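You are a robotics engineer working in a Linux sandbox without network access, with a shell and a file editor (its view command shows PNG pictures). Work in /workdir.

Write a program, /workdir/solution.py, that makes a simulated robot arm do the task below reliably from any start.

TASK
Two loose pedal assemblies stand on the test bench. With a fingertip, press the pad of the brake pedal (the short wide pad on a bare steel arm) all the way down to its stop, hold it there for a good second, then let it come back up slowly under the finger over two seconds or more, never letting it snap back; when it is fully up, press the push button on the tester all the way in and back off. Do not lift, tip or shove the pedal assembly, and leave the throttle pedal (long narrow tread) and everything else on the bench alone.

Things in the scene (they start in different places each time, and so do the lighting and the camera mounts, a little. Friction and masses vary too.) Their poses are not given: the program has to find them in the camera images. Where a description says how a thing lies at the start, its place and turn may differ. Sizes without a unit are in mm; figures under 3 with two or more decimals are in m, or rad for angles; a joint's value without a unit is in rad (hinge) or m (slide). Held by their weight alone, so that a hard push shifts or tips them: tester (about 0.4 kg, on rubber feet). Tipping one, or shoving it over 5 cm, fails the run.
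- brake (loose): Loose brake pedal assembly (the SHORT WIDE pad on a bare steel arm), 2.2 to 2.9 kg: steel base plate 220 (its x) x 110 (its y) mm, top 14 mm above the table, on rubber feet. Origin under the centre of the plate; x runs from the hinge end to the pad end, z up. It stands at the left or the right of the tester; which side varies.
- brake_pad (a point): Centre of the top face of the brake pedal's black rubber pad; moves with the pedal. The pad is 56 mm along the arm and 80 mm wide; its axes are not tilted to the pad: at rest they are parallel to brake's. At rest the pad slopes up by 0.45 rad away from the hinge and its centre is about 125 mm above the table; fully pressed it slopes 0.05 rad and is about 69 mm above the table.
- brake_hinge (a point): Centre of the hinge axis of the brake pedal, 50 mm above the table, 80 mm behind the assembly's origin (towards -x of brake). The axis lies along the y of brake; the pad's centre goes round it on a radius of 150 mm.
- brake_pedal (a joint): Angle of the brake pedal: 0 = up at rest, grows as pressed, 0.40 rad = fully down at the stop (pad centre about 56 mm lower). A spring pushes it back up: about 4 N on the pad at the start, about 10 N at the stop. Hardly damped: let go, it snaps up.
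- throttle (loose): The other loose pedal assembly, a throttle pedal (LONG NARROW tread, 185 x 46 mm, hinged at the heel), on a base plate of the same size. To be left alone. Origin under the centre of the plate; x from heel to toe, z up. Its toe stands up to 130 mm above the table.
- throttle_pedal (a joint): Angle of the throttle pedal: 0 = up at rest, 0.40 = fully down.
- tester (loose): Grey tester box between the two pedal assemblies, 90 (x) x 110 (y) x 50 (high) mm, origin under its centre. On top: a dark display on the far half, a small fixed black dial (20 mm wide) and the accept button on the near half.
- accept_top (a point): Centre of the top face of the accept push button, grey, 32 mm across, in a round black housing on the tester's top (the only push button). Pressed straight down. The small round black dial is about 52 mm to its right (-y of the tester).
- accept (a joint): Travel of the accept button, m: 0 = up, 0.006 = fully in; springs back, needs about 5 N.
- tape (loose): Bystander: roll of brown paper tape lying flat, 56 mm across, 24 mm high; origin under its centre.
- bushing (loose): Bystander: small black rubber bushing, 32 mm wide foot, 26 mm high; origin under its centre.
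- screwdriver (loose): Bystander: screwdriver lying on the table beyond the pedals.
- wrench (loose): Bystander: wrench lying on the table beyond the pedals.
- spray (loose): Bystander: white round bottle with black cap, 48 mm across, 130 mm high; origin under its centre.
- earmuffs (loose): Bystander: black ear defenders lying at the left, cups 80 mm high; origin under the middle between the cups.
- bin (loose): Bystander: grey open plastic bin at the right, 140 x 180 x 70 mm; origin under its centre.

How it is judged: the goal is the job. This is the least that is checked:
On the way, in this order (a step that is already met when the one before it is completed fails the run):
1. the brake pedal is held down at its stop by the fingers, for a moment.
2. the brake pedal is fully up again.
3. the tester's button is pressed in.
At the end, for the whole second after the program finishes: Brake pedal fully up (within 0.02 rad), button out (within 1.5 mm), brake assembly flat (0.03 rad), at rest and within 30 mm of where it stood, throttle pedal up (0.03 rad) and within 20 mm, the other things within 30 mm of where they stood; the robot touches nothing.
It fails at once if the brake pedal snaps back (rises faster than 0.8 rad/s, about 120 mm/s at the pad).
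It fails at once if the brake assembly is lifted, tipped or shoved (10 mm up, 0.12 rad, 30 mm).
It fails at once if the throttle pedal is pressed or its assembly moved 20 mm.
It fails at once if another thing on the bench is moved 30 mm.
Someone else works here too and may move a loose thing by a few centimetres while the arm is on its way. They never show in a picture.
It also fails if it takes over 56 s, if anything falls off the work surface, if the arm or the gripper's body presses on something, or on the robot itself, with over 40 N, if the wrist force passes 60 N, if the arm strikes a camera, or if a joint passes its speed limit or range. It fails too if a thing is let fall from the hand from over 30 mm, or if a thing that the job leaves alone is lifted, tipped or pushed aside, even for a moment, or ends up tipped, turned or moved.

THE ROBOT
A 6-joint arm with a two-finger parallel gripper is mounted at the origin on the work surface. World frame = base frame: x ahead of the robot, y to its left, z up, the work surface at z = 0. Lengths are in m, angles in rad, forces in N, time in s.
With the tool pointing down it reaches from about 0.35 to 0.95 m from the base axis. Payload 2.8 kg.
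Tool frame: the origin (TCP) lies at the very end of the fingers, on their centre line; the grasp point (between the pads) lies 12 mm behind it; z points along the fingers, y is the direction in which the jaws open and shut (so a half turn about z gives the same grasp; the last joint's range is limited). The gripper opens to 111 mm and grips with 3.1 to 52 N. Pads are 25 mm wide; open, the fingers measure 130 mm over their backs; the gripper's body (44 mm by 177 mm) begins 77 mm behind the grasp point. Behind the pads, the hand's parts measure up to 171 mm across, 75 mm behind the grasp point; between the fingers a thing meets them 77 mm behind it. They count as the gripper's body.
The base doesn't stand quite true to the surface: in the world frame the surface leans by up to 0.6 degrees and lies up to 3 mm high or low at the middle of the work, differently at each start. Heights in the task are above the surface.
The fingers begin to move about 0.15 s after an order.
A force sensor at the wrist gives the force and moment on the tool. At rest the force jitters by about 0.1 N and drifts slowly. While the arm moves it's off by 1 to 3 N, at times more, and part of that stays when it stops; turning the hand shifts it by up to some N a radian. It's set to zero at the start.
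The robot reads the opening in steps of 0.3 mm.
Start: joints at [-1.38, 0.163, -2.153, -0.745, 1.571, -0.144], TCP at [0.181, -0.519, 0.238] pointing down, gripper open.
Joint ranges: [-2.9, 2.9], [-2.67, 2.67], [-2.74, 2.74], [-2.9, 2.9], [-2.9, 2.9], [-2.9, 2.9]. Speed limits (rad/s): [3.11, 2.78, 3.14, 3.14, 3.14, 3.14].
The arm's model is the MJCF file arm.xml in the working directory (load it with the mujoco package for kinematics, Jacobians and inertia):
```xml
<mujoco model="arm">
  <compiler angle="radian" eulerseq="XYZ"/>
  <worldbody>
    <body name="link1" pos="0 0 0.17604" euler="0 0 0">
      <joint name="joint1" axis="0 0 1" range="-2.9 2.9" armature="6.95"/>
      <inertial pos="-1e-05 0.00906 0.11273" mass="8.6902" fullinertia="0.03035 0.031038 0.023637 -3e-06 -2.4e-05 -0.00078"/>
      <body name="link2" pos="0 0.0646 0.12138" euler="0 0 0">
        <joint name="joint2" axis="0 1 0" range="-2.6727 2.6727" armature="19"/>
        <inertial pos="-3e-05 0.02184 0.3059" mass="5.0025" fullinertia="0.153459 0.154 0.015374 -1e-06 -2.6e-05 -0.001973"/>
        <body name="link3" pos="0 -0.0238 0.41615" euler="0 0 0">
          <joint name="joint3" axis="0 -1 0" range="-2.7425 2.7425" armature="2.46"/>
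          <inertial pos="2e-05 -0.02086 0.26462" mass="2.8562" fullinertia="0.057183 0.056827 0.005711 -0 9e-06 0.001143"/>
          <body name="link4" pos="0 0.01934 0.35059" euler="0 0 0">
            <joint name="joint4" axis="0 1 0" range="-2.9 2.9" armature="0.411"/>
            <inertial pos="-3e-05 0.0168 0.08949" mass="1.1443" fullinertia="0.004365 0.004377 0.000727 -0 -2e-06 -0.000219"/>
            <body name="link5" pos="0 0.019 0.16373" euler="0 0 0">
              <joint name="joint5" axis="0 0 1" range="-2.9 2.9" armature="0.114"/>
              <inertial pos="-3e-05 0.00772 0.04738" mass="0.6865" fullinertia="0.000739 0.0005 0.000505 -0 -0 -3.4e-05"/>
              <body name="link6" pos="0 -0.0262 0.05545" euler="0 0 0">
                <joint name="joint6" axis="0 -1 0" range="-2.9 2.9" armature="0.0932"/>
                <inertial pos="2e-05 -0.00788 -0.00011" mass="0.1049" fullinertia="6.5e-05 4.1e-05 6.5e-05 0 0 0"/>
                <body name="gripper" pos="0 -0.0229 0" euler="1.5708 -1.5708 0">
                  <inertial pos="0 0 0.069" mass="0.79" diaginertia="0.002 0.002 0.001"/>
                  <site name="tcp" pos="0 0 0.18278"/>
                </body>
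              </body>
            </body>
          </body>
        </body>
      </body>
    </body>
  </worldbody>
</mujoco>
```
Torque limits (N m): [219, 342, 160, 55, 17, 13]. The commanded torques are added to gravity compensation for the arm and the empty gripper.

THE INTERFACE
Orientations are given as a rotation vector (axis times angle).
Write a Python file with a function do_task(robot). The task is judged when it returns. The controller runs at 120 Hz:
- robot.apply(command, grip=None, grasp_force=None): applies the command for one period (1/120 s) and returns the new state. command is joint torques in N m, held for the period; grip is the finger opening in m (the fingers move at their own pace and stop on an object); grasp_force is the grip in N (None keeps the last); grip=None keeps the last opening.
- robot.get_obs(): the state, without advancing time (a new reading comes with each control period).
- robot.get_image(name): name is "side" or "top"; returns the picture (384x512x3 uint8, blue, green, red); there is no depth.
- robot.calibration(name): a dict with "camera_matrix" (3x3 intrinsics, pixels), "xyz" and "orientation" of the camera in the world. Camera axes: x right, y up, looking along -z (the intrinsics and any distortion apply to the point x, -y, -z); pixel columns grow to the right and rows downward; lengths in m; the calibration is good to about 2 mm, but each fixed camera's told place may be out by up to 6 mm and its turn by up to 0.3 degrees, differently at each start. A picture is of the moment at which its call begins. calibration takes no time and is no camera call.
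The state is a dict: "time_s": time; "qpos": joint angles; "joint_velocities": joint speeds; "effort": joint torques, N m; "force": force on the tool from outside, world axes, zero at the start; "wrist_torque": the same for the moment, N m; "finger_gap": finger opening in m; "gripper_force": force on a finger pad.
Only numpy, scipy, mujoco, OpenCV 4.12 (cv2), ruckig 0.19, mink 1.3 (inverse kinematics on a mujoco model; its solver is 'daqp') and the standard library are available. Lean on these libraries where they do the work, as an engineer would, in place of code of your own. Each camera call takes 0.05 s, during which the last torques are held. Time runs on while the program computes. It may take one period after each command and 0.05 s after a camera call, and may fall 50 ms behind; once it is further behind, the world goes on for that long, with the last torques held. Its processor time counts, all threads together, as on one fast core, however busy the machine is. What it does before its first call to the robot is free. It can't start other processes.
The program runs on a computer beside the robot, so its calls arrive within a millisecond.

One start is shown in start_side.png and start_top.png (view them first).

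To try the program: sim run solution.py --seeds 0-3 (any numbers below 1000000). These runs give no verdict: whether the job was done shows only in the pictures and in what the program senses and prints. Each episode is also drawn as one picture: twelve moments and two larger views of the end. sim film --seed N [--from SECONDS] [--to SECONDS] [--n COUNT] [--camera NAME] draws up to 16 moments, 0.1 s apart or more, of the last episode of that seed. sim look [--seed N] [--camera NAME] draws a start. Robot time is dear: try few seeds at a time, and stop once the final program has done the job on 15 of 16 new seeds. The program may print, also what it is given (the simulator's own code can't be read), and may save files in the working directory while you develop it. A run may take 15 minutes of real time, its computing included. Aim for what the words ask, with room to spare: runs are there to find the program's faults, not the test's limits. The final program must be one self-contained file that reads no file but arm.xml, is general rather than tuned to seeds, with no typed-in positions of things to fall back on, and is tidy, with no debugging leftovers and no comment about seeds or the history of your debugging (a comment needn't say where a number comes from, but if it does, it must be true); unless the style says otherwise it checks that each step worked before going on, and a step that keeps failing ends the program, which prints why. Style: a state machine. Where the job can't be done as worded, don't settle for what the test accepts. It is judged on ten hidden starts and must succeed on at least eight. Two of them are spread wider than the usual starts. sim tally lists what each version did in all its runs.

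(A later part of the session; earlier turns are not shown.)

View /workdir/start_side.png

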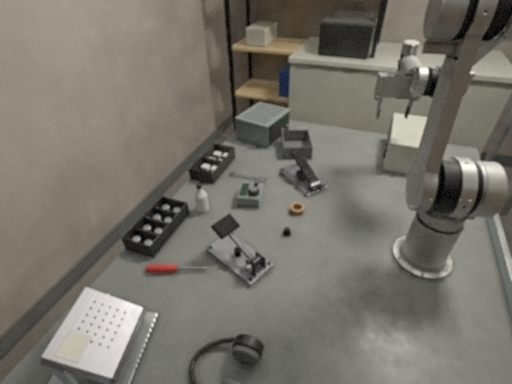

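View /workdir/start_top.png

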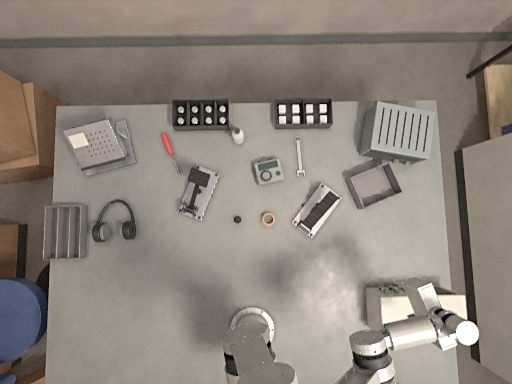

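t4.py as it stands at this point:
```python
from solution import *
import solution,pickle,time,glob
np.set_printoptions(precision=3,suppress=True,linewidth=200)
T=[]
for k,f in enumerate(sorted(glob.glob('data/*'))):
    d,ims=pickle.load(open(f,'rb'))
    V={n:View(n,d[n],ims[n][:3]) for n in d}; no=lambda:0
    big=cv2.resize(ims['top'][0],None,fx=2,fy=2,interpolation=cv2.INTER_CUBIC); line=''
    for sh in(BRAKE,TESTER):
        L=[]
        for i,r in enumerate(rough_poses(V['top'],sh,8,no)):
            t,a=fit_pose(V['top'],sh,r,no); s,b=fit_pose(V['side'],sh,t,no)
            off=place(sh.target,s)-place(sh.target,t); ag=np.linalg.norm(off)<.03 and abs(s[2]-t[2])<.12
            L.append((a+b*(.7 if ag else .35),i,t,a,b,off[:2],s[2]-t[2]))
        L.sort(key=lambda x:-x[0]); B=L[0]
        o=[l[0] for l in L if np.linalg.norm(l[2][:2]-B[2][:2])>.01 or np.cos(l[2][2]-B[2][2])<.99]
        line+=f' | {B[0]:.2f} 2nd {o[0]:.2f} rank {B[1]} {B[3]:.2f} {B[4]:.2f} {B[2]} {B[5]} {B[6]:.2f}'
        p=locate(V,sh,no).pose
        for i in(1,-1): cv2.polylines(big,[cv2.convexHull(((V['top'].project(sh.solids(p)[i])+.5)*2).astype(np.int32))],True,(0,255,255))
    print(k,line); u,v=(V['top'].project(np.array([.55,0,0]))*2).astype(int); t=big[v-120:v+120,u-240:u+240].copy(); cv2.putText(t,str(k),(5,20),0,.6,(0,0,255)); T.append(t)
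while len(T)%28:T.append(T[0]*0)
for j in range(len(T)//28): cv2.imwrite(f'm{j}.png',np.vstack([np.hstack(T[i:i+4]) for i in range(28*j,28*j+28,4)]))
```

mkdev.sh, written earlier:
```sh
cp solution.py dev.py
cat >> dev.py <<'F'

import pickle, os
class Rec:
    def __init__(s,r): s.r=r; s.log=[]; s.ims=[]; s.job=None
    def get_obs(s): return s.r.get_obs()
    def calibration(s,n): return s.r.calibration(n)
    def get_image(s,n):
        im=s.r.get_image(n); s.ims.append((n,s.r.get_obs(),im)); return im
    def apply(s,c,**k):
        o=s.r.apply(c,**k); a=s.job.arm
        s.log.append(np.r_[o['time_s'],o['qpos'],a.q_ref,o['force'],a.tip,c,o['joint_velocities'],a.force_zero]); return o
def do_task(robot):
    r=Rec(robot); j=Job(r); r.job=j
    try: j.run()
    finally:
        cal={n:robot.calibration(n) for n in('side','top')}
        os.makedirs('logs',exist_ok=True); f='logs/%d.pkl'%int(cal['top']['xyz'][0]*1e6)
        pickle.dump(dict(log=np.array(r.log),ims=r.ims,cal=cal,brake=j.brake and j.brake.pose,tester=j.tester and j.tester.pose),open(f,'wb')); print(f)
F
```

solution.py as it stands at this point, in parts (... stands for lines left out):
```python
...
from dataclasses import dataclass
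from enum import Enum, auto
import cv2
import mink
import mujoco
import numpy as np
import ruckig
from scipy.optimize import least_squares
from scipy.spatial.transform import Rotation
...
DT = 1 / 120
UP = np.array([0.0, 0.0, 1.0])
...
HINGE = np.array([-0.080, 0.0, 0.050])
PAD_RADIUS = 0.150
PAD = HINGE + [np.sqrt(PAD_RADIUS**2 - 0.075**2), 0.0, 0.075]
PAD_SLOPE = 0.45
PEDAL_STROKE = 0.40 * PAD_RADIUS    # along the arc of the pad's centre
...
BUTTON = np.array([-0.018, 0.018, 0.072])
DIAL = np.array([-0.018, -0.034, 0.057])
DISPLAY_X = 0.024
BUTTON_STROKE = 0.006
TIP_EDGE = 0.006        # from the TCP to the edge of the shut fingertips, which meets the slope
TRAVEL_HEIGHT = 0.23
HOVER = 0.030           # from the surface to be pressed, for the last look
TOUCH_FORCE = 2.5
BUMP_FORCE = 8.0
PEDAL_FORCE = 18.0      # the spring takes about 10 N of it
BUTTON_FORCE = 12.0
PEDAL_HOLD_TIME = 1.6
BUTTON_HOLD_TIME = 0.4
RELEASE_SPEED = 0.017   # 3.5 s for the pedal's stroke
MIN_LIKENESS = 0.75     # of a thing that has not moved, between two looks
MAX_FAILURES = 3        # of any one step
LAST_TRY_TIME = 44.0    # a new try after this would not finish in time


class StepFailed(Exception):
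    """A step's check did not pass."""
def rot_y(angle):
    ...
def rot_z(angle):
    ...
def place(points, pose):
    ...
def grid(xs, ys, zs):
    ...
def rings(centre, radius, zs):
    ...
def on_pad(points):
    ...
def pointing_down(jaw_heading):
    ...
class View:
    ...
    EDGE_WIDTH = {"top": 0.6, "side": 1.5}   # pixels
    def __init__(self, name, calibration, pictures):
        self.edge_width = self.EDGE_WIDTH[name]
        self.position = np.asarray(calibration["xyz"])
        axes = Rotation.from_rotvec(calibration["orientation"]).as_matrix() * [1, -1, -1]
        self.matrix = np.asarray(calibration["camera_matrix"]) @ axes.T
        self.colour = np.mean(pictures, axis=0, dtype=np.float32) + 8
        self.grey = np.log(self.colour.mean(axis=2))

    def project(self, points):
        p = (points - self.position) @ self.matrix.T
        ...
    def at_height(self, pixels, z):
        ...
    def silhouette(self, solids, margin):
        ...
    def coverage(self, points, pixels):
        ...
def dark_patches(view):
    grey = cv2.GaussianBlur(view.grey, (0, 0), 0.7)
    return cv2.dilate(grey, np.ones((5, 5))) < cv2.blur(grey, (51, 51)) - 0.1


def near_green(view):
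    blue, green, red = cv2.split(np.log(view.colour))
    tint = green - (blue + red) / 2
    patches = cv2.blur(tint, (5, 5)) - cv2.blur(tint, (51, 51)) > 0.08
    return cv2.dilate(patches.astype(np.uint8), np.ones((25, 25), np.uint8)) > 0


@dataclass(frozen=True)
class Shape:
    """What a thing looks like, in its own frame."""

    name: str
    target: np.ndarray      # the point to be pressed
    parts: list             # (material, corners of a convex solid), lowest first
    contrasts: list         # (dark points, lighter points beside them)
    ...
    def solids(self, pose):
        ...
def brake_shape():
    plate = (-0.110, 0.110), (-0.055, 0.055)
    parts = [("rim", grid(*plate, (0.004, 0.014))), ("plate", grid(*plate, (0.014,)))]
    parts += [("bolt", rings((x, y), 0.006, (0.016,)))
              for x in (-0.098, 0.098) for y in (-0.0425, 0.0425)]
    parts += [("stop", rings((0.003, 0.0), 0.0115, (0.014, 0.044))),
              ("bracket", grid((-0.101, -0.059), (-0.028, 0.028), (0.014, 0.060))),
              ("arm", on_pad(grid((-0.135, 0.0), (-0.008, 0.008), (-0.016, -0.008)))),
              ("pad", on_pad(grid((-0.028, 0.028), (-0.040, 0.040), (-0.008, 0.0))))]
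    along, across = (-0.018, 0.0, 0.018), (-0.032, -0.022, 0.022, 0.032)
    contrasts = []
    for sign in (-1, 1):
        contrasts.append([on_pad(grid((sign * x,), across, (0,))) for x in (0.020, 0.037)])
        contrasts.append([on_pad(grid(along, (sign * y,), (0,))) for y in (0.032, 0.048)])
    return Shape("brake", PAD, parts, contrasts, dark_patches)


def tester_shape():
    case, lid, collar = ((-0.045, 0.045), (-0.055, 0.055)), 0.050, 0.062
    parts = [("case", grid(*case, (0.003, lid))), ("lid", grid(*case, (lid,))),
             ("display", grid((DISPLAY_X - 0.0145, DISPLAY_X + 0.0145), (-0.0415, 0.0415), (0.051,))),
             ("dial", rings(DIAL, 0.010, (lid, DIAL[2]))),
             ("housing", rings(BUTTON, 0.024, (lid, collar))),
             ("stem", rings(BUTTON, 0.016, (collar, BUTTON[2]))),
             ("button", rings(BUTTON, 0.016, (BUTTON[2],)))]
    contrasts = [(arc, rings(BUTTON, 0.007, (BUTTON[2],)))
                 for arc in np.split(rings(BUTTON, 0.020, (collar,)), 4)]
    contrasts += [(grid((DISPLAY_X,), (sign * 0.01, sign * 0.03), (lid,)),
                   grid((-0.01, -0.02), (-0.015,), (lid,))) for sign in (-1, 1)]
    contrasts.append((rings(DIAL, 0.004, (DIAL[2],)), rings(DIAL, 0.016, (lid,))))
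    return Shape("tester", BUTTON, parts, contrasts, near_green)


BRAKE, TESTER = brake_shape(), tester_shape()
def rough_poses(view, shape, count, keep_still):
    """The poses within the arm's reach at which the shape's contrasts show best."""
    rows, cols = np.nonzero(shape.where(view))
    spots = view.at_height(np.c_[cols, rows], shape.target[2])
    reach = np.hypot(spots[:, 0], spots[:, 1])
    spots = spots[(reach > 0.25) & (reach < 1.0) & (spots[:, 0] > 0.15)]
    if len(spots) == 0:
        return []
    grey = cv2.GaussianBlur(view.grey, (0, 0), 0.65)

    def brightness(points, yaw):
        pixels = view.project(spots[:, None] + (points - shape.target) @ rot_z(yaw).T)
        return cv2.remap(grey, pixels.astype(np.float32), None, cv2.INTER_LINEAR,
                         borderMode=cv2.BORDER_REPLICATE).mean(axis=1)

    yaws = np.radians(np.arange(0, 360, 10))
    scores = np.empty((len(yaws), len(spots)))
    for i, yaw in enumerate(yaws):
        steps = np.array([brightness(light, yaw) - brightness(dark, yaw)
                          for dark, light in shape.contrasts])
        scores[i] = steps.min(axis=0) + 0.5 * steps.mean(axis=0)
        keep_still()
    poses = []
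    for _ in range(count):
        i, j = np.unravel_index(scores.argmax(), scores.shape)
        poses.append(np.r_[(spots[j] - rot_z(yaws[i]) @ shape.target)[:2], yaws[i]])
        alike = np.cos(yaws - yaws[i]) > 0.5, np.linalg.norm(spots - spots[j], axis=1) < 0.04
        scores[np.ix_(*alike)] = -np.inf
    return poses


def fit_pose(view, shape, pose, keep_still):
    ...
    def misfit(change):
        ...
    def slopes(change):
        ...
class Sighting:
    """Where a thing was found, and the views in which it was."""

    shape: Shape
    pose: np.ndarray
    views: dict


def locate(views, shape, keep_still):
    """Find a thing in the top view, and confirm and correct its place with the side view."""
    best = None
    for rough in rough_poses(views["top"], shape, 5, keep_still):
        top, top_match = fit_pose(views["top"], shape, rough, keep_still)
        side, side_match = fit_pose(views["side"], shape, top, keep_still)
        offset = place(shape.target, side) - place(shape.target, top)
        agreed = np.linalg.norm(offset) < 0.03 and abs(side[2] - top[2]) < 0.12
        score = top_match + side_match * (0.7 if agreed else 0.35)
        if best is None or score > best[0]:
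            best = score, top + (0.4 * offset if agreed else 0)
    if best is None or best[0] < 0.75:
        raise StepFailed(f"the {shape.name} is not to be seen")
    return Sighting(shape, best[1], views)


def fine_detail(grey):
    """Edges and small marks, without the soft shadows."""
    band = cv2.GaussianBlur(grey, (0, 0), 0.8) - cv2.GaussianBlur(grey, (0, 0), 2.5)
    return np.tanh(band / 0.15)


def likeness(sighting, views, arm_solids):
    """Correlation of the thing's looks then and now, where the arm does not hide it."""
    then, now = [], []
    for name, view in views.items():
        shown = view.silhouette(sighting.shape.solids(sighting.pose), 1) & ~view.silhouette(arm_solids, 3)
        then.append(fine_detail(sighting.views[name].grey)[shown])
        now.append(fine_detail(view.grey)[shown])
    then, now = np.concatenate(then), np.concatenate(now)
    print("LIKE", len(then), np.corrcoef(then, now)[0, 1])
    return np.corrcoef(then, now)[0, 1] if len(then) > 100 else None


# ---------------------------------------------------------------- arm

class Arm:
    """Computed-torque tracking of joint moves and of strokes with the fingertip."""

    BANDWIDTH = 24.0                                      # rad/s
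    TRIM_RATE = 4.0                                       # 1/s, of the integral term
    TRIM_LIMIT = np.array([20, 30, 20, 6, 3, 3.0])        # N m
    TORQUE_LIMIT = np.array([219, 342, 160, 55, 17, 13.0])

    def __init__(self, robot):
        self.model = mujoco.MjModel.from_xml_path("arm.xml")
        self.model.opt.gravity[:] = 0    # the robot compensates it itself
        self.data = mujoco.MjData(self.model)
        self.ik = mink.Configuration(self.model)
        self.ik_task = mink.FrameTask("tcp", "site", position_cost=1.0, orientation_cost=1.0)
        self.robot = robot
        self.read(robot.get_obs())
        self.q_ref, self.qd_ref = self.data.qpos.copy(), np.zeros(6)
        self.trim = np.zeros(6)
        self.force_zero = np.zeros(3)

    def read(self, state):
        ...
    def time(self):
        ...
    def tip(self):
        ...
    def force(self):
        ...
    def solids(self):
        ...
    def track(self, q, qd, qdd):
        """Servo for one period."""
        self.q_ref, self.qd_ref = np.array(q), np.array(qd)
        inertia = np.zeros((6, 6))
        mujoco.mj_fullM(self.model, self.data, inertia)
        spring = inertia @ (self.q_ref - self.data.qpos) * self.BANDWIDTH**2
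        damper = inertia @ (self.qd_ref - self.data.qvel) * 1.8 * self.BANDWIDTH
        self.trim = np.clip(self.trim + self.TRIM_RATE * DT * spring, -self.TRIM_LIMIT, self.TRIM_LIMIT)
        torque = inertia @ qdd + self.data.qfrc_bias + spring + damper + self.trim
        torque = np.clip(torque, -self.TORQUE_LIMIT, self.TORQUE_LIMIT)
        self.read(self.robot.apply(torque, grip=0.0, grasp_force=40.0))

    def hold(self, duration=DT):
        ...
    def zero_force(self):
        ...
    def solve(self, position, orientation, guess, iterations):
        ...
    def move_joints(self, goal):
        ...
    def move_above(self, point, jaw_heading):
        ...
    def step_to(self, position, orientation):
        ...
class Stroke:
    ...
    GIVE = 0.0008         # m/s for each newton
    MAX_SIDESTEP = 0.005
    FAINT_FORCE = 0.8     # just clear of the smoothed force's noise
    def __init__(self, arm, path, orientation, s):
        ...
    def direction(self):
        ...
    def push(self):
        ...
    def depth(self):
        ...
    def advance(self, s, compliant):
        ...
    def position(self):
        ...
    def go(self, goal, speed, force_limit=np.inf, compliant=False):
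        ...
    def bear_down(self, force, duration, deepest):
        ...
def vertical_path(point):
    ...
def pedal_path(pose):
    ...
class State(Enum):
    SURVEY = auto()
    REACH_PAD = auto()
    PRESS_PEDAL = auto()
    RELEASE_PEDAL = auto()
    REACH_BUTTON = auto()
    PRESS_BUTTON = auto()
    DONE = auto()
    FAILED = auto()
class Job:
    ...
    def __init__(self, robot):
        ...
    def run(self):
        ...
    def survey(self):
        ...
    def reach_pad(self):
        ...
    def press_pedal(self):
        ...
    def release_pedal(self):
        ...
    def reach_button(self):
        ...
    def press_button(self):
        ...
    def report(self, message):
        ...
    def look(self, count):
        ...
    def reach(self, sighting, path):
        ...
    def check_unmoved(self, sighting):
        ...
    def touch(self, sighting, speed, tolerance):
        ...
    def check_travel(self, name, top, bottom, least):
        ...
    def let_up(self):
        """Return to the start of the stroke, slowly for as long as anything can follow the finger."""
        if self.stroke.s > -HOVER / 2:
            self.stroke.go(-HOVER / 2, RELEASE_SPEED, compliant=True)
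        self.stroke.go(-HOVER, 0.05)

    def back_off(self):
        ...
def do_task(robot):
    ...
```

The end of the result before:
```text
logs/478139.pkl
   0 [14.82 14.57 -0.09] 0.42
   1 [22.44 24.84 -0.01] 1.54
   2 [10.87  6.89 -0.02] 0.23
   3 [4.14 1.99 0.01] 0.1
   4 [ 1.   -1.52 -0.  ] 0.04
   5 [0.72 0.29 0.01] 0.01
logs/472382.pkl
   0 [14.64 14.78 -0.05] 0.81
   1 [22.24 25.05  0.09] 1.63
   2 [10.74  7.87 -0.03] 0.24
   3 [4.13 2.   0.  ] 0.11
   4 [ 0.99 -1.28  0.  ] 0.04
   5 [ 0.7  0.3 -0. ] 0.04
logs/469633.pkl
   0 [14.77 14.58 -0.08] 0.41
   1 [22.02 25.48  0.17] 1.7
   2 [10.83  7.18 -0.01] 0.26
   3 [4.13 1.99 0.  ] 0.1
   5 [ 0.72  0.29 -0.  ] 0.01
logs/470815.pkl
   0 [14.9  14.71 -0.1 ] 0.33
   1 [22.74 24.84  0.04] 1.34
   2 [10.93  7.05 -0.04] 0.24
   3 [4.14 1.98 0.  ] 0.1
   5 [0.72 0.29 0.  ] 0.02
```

```bash
cd /workdir; python - <<'E'
s=open('solution.py').read()
def rep(a,b):
    global s
    assert s.count(a)==1,a
    s=s.replace(a,b)
rep('''    BANDWIDTH = 24.0                                      # rad/s
    TRIM_RATE = 4.0                                       # 1/s, of the integral term
    TRIM_LIMIT = np.array([20, 30, 20, 6, 3, 3.0])        # N m
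''','''    BANDWIDTH = 26.0    # rad/s
    # Joint friction, measured on this arm; the dry part is set a little low.
    DRY_FRICTION = np.array([13.3, 20.0, 9.7, 3.7, 0.9, 0.65])
    VISCOUS_FRICTION = np.array([14.5, 25.0, 7.0, 2.0, 0.3, 0.3])
''')
rep("        self.trim = np.zeros(6)\n","")
rep('''        self.trim = np.clip(self.trim + self.TRIM_RATE * DT * spring, -self.TRIM_LIMIT, self.TRIM_LIMIT)
        torque = inertia @ qdd + self.data.qfrc_bias + spring + damper + self.trim
''','''        friction = self.DRY_FRICTION * np.tanh(self.qd_ref / 0.004) + self.VISCOUS_FRICTION * self.qd_ref
        torque = inertia @ qdd + self.data.qfrc_bias + friction + spring + damper
''')
rep('''        if self.stroke.s > -HOVER / 2:
            self.stroke.go(-HOVER / 2, RELEASE_SPEED, compliant=True)
''','''        self.stroke.go(max(self.stroke.free_depth - 0.007, -HOVER), RELEASE_SPEED, compliant=True)
''')
rep("> 0.08\n","> 0.04\n")
a=s.index('def locate'); b=s.index('def fine_detail')
s=s[:a]+'''def judge(views, shape, guess, keep_still):
    """Fit a guess in both views; returns a score, the top view's pose and the two views' blend."""
    top, top_match = fit_pose(views["top"], shape, guess, keep_still)
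    side, side_match = fit_pose(views["side"], shape, top, keep_still)
    offset = place(shape.target, side) - place(shape.target, top)
    if np.linalg.norm(offset) < 0.03 and abs(side[2] - top[2]) < 0.12:
        return top_match + 0.7 * side_match, top, top + 0.4 * offset
    return top_match + 0.35 * side_match, top, top


def locate(views, shape, keep_still):
    """Find a thing in the top view, and confirm and correct its place with the side view."""
    guesses = rough_poses(views["top"], shape, 6, keep_still)
    score, pose = 0.0, None
    if guesses:
        _, best, _ = max((judge(views, shape, guess, keep_still) for guess in guesses),
                         key=lambda verdict: verdict[0])
        score, _, pose = judge(views, shape, best, keep_still)
    if score < MIN_SCORE:
        raise StepFailed(f"the {shape.name} is not to be seen (best score {score:.2f})")
    return Sighting(shape, pose, views)


'''+s[b:]
rep("MIN_LIKENESS =","MIN_SCORE = 0.75        # of a shape's fit to the pictures\nMIN_LIKENESS =")
open('solution.py','w').write(s)
E
sh mkdev.sh; OMP_NUM_THREADS=1 python t4.py
```

```bash
cd /workdir; sim run dev.py --seeds 1,4;  python plot.py logs/470815.pkl
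```

View /workdir/plot.png

View /workdir/m0.png

View /workdir/m1.png

```text
0  | 1.31 2nd 0.90 rank 0 0.68 0.90 [0.442 0.314 3.127] [-0.008  0.   ] 0.00 | 1.37 2nd 0.63 rank 3 0.74 0.91 [ 0.643 -0.06   5.902] [-0.01   0.006] 0.06
Traceback (most recent call last):
  File "/workdir/t4.py", line 18, in <module>
    p=locate(V,sh,no).pose
      ~~~~~~^^^^^^^^^
  File "/workdir/solution.py", line 287, in locate
    raise StepFailed(f"the {shape.name} is not to be seen (best score {score:.2f})")
solution.StepFailed: the tester is not to be seen (best score 0.37)
```

```text
seed 1: ran (31.52 s, 0.68 s of it while the program computed)
  peaks (forces smoothed over 0.04 s; joint_speed as a share of its limit): {'wrist_N': 17.95, 'joint_speed': 0.57}
  printed:
      2.5 s  tester at [0.617 0.061 0.255]
      3.6 s  brake at [ 0.564 -0.246  5.459]
    LIKE 1522 0.96477195108637
    LIKE 1453 0.9700337409297103
      9.0 s  met the brake +2.6 mm from where expected
     13.4 s  pedal held at its stop, 58.5 mm in, with 18.0 N
    LIKE 1481 0.9622074138279568
     18.3 s  pedal followed the finger to +0.2 mm of where it was met
    LIKE 810 0.9743059531599335
    LIKE 635 0.9442351255803946
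     26.1 s  met the tester +0.0 mm from where expected
     27.4 s  button held at its stop, 6.1 mm in, with 12.2 N
     30.2 s  DONE
    logs/470815.pkl
seed 4: ran (31.4 s, 0.3 s of it while the program computed)
  peaks (forces smoothed over 0.04 s; joint_speed as a share of its limit): {'wrist_N': 18.93, 'joint_speed': 0.57}
  printed:
      2.2 s  tester at [ 0.554 -0.01   6.092]
      3.4 s  brake at [0.623 0.253 1.454]
    LIKE 2901 0.9489039006957223
    LIKE 2760 0.9558831163063791
      8.9 s  met the brake -3.4 mm from where expected
     14.0 s  pedal held at its stop, 61.7 mm in, with 19.0 N
    LIKE 2890 0.9463323547175376
     19.0 s  pedal followed the finger to +0.2 mm of where it was met
    LIKE 844 0.901425937572483
    LIKE 671 0.879659849107399
     26.1 s  met the tester -3.5 mm from where expected
     27.4 s  button held at its stop, 6.1 mm in, with 11.8 N
     30.1 s  DONE
    logs/468881.pkl
seed 1 drawn, picture: /workdir/pics/film_59_1.png
seed 4 drawn, picture: /workdir/pics/film_59_4.png
2 run
max dt [0.058 0.058 0.058 0.058 0.058 0.058 0.058 0.058 0.058 0.058 0.058 0.067
 0.067 0.067 0.067 0.067 0.067 0.067 0.067 0.075]
```

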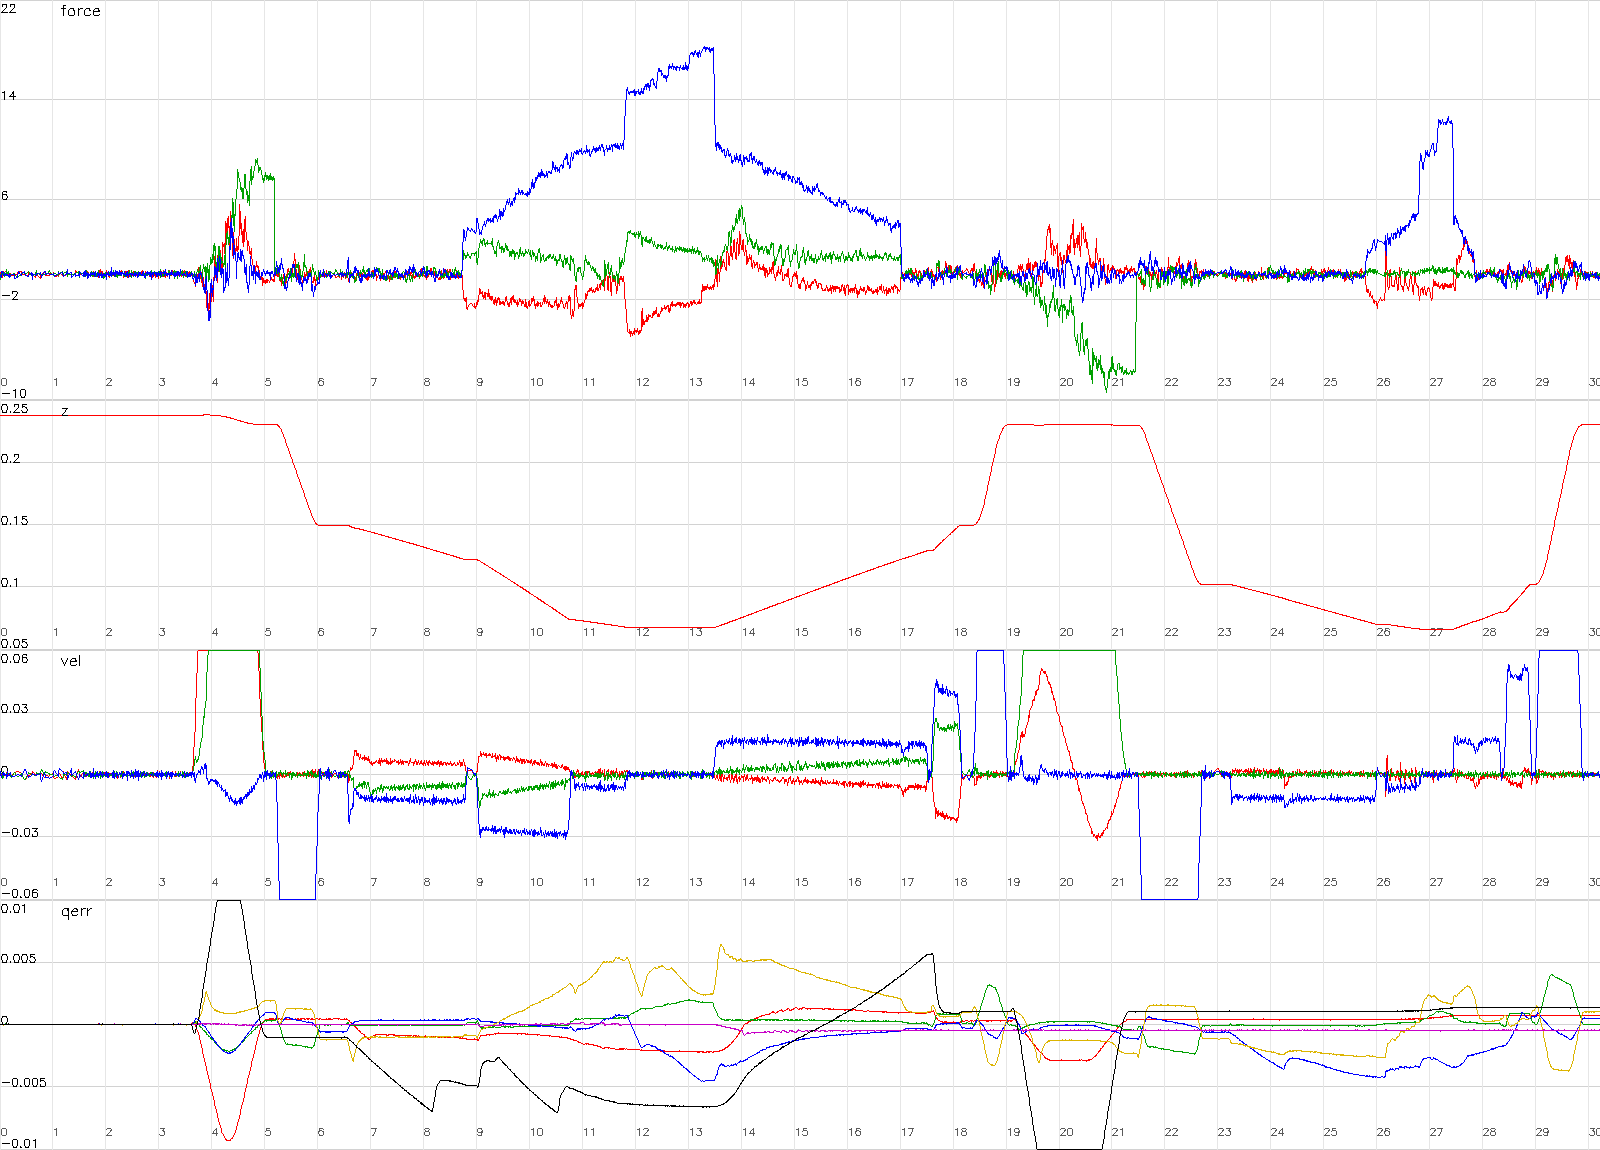

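```text
The path /workdir/m0.png does not exist. Please provide a valid path.
```

```text
The path /workdir/m1.png does not exist. Please provide a valid path.
```

```bash
cd /workdir; python - <<'E'
s=open('solution.py').read()
def rep(a,b):
    global s
    assert s.count(a)==1,a
    s=s.replace(a,b)
rep('''        self.grey = np.log(self.colour.mean(axis=2))
''','''        self.grey = np.log(self.colour.mean(axis=2))
        blue, green, red = cv2.split(np.log(self.colour))
        self.green = green - (blue + red) / 2
''')
rep('''    blue, green, red = cv2.split(np.log(view.colour))
    tint = green - (blue + red) / 2
    patches = cv2.blur(tint, (5, 5)) - cv2.blur(tint, (51, 51)) > 0.04
''','''    patches = cv2.blur(view.green, (5, 5)) - cv2.blur(view.green, (51, 51)) > 0.04
''')
rep("# (dark points, lighter points beside them)","# (\"dark\" or \"green\", points that are, points beside them that are not)")
rep('''        contrasts.append([on_pad(grid((sign * x,), across, (0,))) for x in (0.020, 0.037)])
        contrasts.append([on_pad(grid(along, (sign * y,), (0,))) for y in (0.032, 0.048)])
''','''        contrasts.append(("dark", *(on_pad(grid((sign * x,), across, (0,))) for x in (0.020, 0.037))))
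        contrasts.append(("dark", *(on_pad(grid(along, (sign * y,), (0,))) for y in (0.032, 0.048))))
''')
a=s.index("    contrasts = [(arc"); b=s.index('    return Shape("tester"')
s=s[:a]+'''    face = rings(BUTTON, 0.007, (BUTTON[2],))
    contrasts = [("dark", arc, face) for arc in np.split(rings(BUTTON, 0.020, (collar,)), 4)]
    contrasts += [("green", grid((DISPLAY_X,), (sign * 0.01, sign * 0.03), (lid,)), face)
                  for sign in (-1, 1)]
    contrasts.append(("dark", rings(DIAL, 0.004, (DIAL[2],)), rings(DIAL, 0.016, (lid,))))
'''+s[b:]
a=s.index("    grey = cv2.GaussianBlur(view.grey, (0, 0), 0.65)"); b=s.index('    poses = []')
s=s[:a]+'''    layers = {"dark": cv2.GaussianBlur(view.grey, (0, 0), 0.65) / -0.6,
              "green": cv2.GaussianBlur(view.green, (0, 0), 1.0) / 0.12}

    def level(layer, points, yaw):
        pixels = view.project(spots[:, None] + (points - shape.target) @ rot_z(yaw).T)
        return cv2.remap(layers[layer], pixels.astype(np.float32), None, cv2.INTER_LINEAR,
                         borderMode=cv2.BORDER_REPLICATE).mean(axis=1)

    yaws = np.radians(np.arange(0, 360, 10))
    scores = np.empty((len(yaws), len(spots)))
    for i, yaw in enumerate(yaws):
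        steps = []
        for layer, inside, outside in shape.contrasts:
            steps.append(np.tanh(level(layer, inside, yaw) - level(layer, outside, yaw)))
        scores[i] = np.min(steps, axis=0) + 0.5 * np.mean(steps, axis=0)
        keep_still()
'''+s[b:]
open('solution.py','w').write(s)
E
sh mkdev.sh; OMP_NUM_THREADS=1 python t4.py
```

View /workdir/m0.png

View /workdir/m1.png

```text
0  | 1.31 2nd 0.90 rank 0 0.68 0.90 [0.442 0.314 3.127] [-0.008  0.   ] 0.00 | 1.37 2nd 0.73 rank 3 0.74 0.91 [ 0.643 -0.06   5.902] [-0.01   0.006] 0.06
1  | 1.34 2nd 0.65 rank 0 0.81 0.76 [ 0.563 -0.244  5.459] [ 0.002 -0.005] -0.01 | 1.16 2nd 0.39 rank 0 0.64 0.75 [0.616 0.064 0.255] [ 0.002 -0.006] -0.01
2  | 1.45 2nd 0.81 rank 1 0.87 0.82 [0.475 0.191 4.472] [0.008 0.007] -0.01 | 1.18 2nd 0.97 rank 0 0.73 0.63 [ 0.695 -0.013  6.028] [0.011 0.003] 0.03
3  | 1.14 2nd 0.67 rank 1 0.71 0.62 [0.607 0.305 5.453] [-0.004  0.014] -0.00 | 1.10 2nd 0.86 rank 0 0.64 0.66 [0.611 0.1   6.105] [-0.003  0.011] 0.01
4  | 1.23 2nd 0.77 rank 0 0.76 0.68 [0.567 0.344 1.308] [-0.003  0.006] 0.00 | 1.00 2nd 0.85 rank 0 0.61 0.55 [ 0.574 -0.069  5.805] [ 0.004 -0.001] 0.01
5  | 1.13 2nd 0.70 rank 1 0.64 0.71 [0.389 0.228 5.527] [-0.001  0.008] -0.00 | 1.19 2nd 0.75 rank 0 0.71 0.68 [ 0.594 -0.    -0.036] [0.    0.008] 0.00
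6  | 1.33 2nd 0.87 rank 0 0.80 0.76 [0.623 0.25  1.453] [-0.001  0.007] 0.00 | 1.25 2nd 0.86 rank 0 0.73 0.74 [ 0.554 -0.013  6.093] [0.002 0.008] 0.03
7  | 1.15 2nd 0.81 rank 0 0.62 0.77 [0.515 0.139 3.458] [-0.003  0.007] -0.00 | 0.97 2nd 0.56 rank 0 0.64 0.47 [ 0.568 -0.074  0.216] [-0.001  0.003] -0.00
8  | 1.17 2nd 0.88 rank 0 0.69 0.69 [0.602 0.164 2.473] [ 0.006 -0.008] -0.03 | 1.04 2nd 1.01 rank 0 0.58 0.66 [ 0.67  -0.093  5.887] [ 0.007 -0.017] -0.04
9  | 1.33 2nd 0.83 rank 0 0.80 0.75 [ 0.416 -0.378  4.256] [-0.009  0.001] 0.02 | 1.18 2nd 0.78 rank 0 0.80 0.55 [ 0.484 -0.004  0.139] [-0.012 -0.002] 0.01
10  | 1.03 2nd 0.74 rank 0 0.59 0.62 [0.416 0.156 1.908] [-0.006  0.007] -0.03 | 1.07 2nd 0.63 rank 0 0.59 0.68 [ 0.631 -0.063  5.924] [-0.008  0.004] -0.01
11  | 1.17 2nd 0.64 rank 1 0.67 0.70 [ 0.576 -0.199  2.309] [-0.015  0.014] -0.02 | 1.20 2nd 0.76 rank 0 0.65 0.79 [0.616 0.071 0.119] [-0.013  0.006] 0.03
12  | 1.32 2nd 0.87 rank 0 0.79 0.76 [0.477 0.193 1.88 ] [0.009 0.004] 0.00 | 1.22 2nd 0.91 rank 0 0.70 0.74 [ 0.645 -0.073  0.001] [0.011 0.001] 0.04
13  | 1.30 2nd 0.87 rank 1 0.78 0.74 [0.47  0.187 4.642] [-0.005  0.005] 0.00 | 1.18 2nd 0.91 rank 0 0.61 0.82 [0.684 0.067 0.313] [-0.007  0.005] 0.02
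14  | 1.15 2nd 0.69 rank 2 0.72 0.62 [ 0.409 -0.103  1.374] [0.004 0.004] -0.04 | 1.10 2nd 0.86 rank 0 0.59 0.73 [0.683 0.014 0.19 ] [ 0.001 -0.001] 0.03
15  | 1.31 2nd 0.71 rank 1 0.76 0.78 [ 0.588 -0.204  2.456] [-0.004  0.009] 0.00 | 0.95 2nd 0.55 rank 0 0.58 0.52 [ 0.633 -0.002 -0.028] [-0.003  0.005] -0.00
16  | 1.19 2nd 0.91 rank 1 0.74 0.64 [ 0.404 -0.333  1.4  ] [0.003 0.016] -0.03 | 1.07 2nd 0.59 rank 0 0.65 0.60 [ 0.705 -0.003  6.08 ] [-0.002  0.004] -0.01
17  | 1.37 2nd 0.81 rank 0 0.78 0.84 [ 0.547 -0.187  3.735] [0.    0.002] 0.01 | 1.26 2nd 0.55 rank 0 0.66 0.86 [ 0.464 -0.019  5.911] [0. 0.] 0.00
18  | 1.02 2nd 0.62 rank 0 0.62 0.58 [0.553 0.285 2.048] [0.002 0.   ] -0.02 | 1.07 2nd 0.68 rank 0 0.61 0.65 [0.591 0.009 6.062] [-0.002  0.004] 0.05
19  | 1.08 2nd 0.71 rank 0 0.63 0.65 [ 0.461 -0.324  0.764] [0.011 0.002] 0.04 | 1.19 2nd 0.85 rank 0 0.71 0.68 [0.705 0.056 0.133] [0.007 0.006] 0.08
20  | 1.22 2nd 1.04 rank 0 0.67 0.79 [0.496 0.313 2.878] [-0.006  0.011] 0.00 | 1.16 2nd 0.68 rank 0 0.66 0.71 [ 0.57  -0.039  0.092] [-0.003  0.008] -0.01
21  | 1.33 2nd 0.77 rank 0 0.83 0.71 [0.379 0.222 5.627] [-0.003  0.011] -0.01 | 1.05 2nd 0.97 rank 0 0.53 0.74 [ 0.699 -0.066  0.014] [-0.011  0.011] 0.06
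22  | 1.24 2nd 0.64 rank 0 0.73 0.72 [0.575 0.327 0.844] [-0.003  0.001] 0.00 | 0.87 2nd 0.74 rank 0 0.54 0.47 [0.465 0.117 6.122] [-0.002  0.   ] -0.01
Traceback (most recent call last):
  File "/workdir/t4.py", line 18, in <module>
    p=locate(V,sh,no).pose
      ~~~~~~^^^^^^^^^
  File "/workdir/solution.py", line 289, in locate
    raise StepFailed(f"the {shape.name} is not to be seen (best score {score:.2f})")
solution.StepFailed: the brake is not to be seen (best score 0.51)
```

```text
The path /workdir/m0.png does not exist. Please provide a valid path.
```

```text
The path /workdir/m1.png does not exist. Please provide a valid path.
```

```bash
cd /workdir; cat > t5.py <<'E'
from solution import *
import pickle,glob,sys
np.set_printoptions(precision=3,suppress=True,linewidth=200)
T=[]
for k,sh in((23,BRAKE),(0,TESTER)):
    d,ims=pickle.load(open(sorted(glob.glob('data/*'))[k],'rb')); V={n:View(n,d[n],ims[n][:3]) for n in d}; no=lambda:0
    im=ims['top'][0].copy(); im[sh.where(V['top']),2]=150
    for g in rough_poses(V['top'],sh,10,no): print(g,judge(V,sh,g,no)[:2])
    T+=[np.hstack([cv2.resize(x[60:300,100:420],None,fx=2.5,fy=2.5,interpolation=cv2.INTER_CUBIC) for x in(ims['top'][0],im)])]
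cv2.imwrite('m.png',np.vstack(T))
E
python t5.py
```

View /workdir/m.png

```text
[0.882 0.106 0.524] (np.float64(0.29627331857817335), array([0.882, 0.114, 0.704]))
[ 0.875 -0.263  1.222] (np.float64(0.19834059836344417), array([ 0.883, -0.261,  1.405]))
[0.878 0.172 5.76 ] (np.float64(0.33288258825825684), array([0.88 , 0.185, 5.837]))
[0.875 0.289 5.76 ] (np.float64(0.3977129155831757), array([0.879, 0.272, 5.62 ]))
[0.875 0.346 5.061] (np.float64(0.3762080559901898), array([0.887, 0.327, 5.034]))
[0.522 0.425 2.094] (np.float64(0.557695560895489), array([0.51 , 0.423, 1.999]))
[ 0.425 -0.146  4.887] (np.float64(1.161345460423755), array([ 0.431, -0.145,  4.792]))
[0.825 0.249 0.349] (np.float64(0.29339487370400374), array([0.802, 0.252, 0.428]))
[0.455 0.436 0.698] (np.float64(0.7082900492011373), array([0.458, 0.433, 0.747]))
[0.971 0.151 3.142] (np.float64(0.3321550082632737), array([0.964, 0.157, 3.064]))
[ 0.646 -0.06   5.934] (np.float64(1.3382848033956338), array([ 0.644, -0.059,  5.951]))
[ 0.655 -0.096  1.047] (np.float64(0.4969335383429708), array([ 0.651, -0.086,  1.342]))
[ 0.649 -0.019  1.571] (np.float64(0.7272985803517014), array([ 0.654, -0.023,  1.321]))
[ 0.62  -0.058  4.887] (np.float64(1.3745423920382485), array([ 0.643, -0.06 ,  5.902]))
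[ 0.723 -0.661  2.443] (np.float64(0.5507577218459782), array([ 0.725, -0.654,  2.933]))
[ 0.61  -0.031  3.665] (np.float64(0.5157587909739044), array([ 0.609, -0.028,  3.592]))
[ 0.749 -0.614  3.142] (np.float64(0.5142354118114836), array([ 0.734, -0.613,  2.943]))
[ 0.624 -0.013  2.618] (np.float64(0.63067810243122), array([ 0.628, -0.011,  2.567]))
[ 0.727 -0.62   2.269] (np.float64(0.5361241253347802), array([ 0.731, -0.625,  2.945]))
[ 0.721 -0.596  4.014] (np.float64(0.453231080181809), array([ 0.725, -0.592,  3.539]))
```

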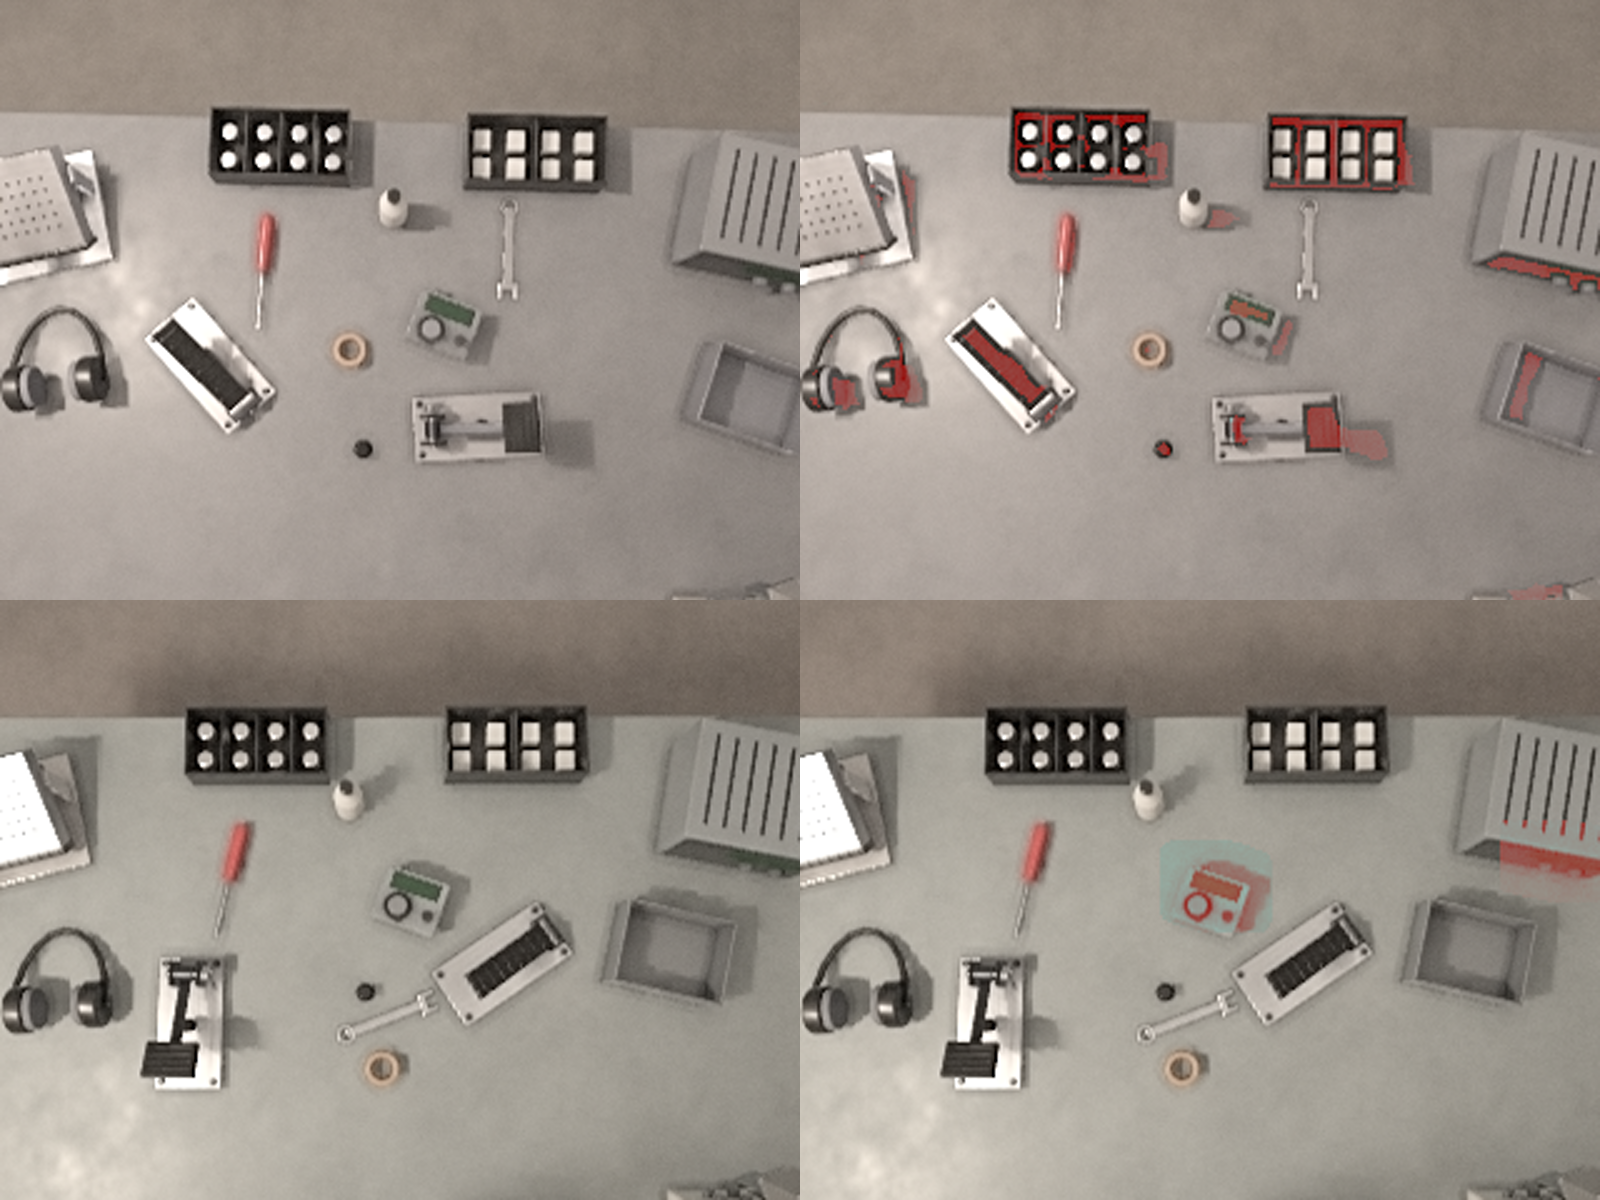

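```bash
cd /workdir; cat > t6.py <<'E'
from solution import *
import pickle,glob,sys
no=lambda:0; truth={}
for f in sorted(glob.glob('data/*')):
    d,ims=pickle.load(open(f,'rb')); V={n:View(n,d[n],ims[n][:3]) for n in d}
    for sh in(BRAKE,TESTER):
        b=max((judge(V,sh,g,no) for g in rough_poses(V['top'],sh,20 if sh is BRAKE else 4,no)),key=lambda x:x[0]); truth[f,sh.name]=judge(V,sh,b[1],no)
pickle.dump(truth,open('truth.pkl','wb')); print(sorted(round(float(t[0]),2) for t in truth.values()))
E
OMP_NUM_THREADS=1 python t6.py
cat > t7.py <<'E'
import pickle,glob,sys,numpy as np,time
src=open('solution.py').read(); truth=pickle.load(open('truth.pkl','rb'))
K=lambda n:('cv2.dilate(grey, np.ones((5, 5)))',f'cv2.dilate(grey, cv2.getStructuringElement(cv2.MORPH_ELLIPSE,({n},{n})))')
W=lambda a,b:('np.min(steps, axis=0) + 0.5 * np.mean(steps, axis=0)',f'{a}*np.min(steps, axis=0) + {b} * np.mean(steps, axis=0)')
N=('for x in (0.020, 0.037)','for x in (0.021, 0.034)');N2=('for y in (0.032, 0.048)','for y in (0.033, 0.046)')
for name,reps in dict(base=[],k7=[K(7)],k9=[K(9)],k7w=[K(7),W(.5,1)],k7n=[K(7),N,N2],k7nw=[K(7),N,N2,W(.5,1)]).items():
    s=src
    for a,b in reps: assert a in s; s=s.replace(a,b)
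    open('var_%s.py'%name,'w').write(s); S=__import__('var_'+name); R=[];t=time.time()
    for f in sorted(glob.glob('data/*')):
        d,ims=pickle.load(open(f,'rb')); V=S.View('top',d['top'],ims['top'][:3]); p=truth[f,'brake'][1]
        r=[i for i,g in enumerate(S.rough_poses(V,S.BRAKE,20,lambda:0)) if np.linalg.norm(S.place(S.PAD,g)-S.place(S.PAD,p))<.012 and np.cos(g[2]-p[2])>.96]
        R.append(r[0] if r else 99)
    print(name,sorted(R)[-15:],time.time()-t)
E
OMP_NUM_THREADS=1 python t7.py; rm var_*
```

```text
[0.75, 0.81, 0.86, 0.95, 0.95, 0.96, 0.97, 0.99, 0.99, 1.02, 1.02, 1.02, 1.02, 1.03, 1.05, 1.05, 1.05, 1.05, 1.07, 1.07, 1.07, 1.08, 1.09, 1.09, 1.1, 1.11, 1.12, 1.12, 1.13, 1.13, 1.14, 1.14, 1.14, 1.14, 1.15, 1.15, 1.15, 1.16, 1.17, 1.17, 1.17, 1.17, 1.18, 1.18, 1.19, 1.19, 1.19, 1.19, 1.19, 1.2, 1.2, 1.2, 1.2, 1.21, 1.22, 1.22, 1.22, 1.22, 1.23, 1.23, 1.23, 1.23, 1.23, 1.23, 1.24, 1.24, 1.24, 1.24, 1.24, 1.25, 1.25, 1.25, 1.26, 1.26, 1.27, 1.27, 1.27, 1.28, 1.29, 1.3, 1.31, 1.31, 1.31, 1.31, 1.31, 1.32, 1.32, 1.32, 1.32, 1.33, 1.33, 1.33, 1.33, 1.34, 1.34, 1.35, 1.36, 1.36, 1.36, 1.37, 1.37, 1.38, 1.38, 1.42, 1.44, 1.45]
base [1, 1, 1, 1, 1, 1, 1, 1, 1, 1, 2, 2, 5, 6, 10] 17.190805196762085
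k7 [0, 1, 1, 1, 1, 1, 1, 1, 1, 1, 1, 2, 3, 4, 5] 12.085817337036133
k9 [0, 0, 0, 1, 1, 1, 1, 1, 1, 1, 1, 1, 1, 3, 3] 6.60239052772522
k7w [1, 1, 1, 1, 1, 1, 1, 1, 1, 1, 1, 2, 2, 5, 6] 12.005749940872192
k7n [1, 1, 1, 1, 1, 1, 1, 1, 1, 1, 1, 1, 1, 2, 4] 12.124457359313965
k7nw [1, 1, 1, 1, 1, 1, 1, 1, 1, 1, 1, 1, 1, 3, 3] 12.195823907852173
```

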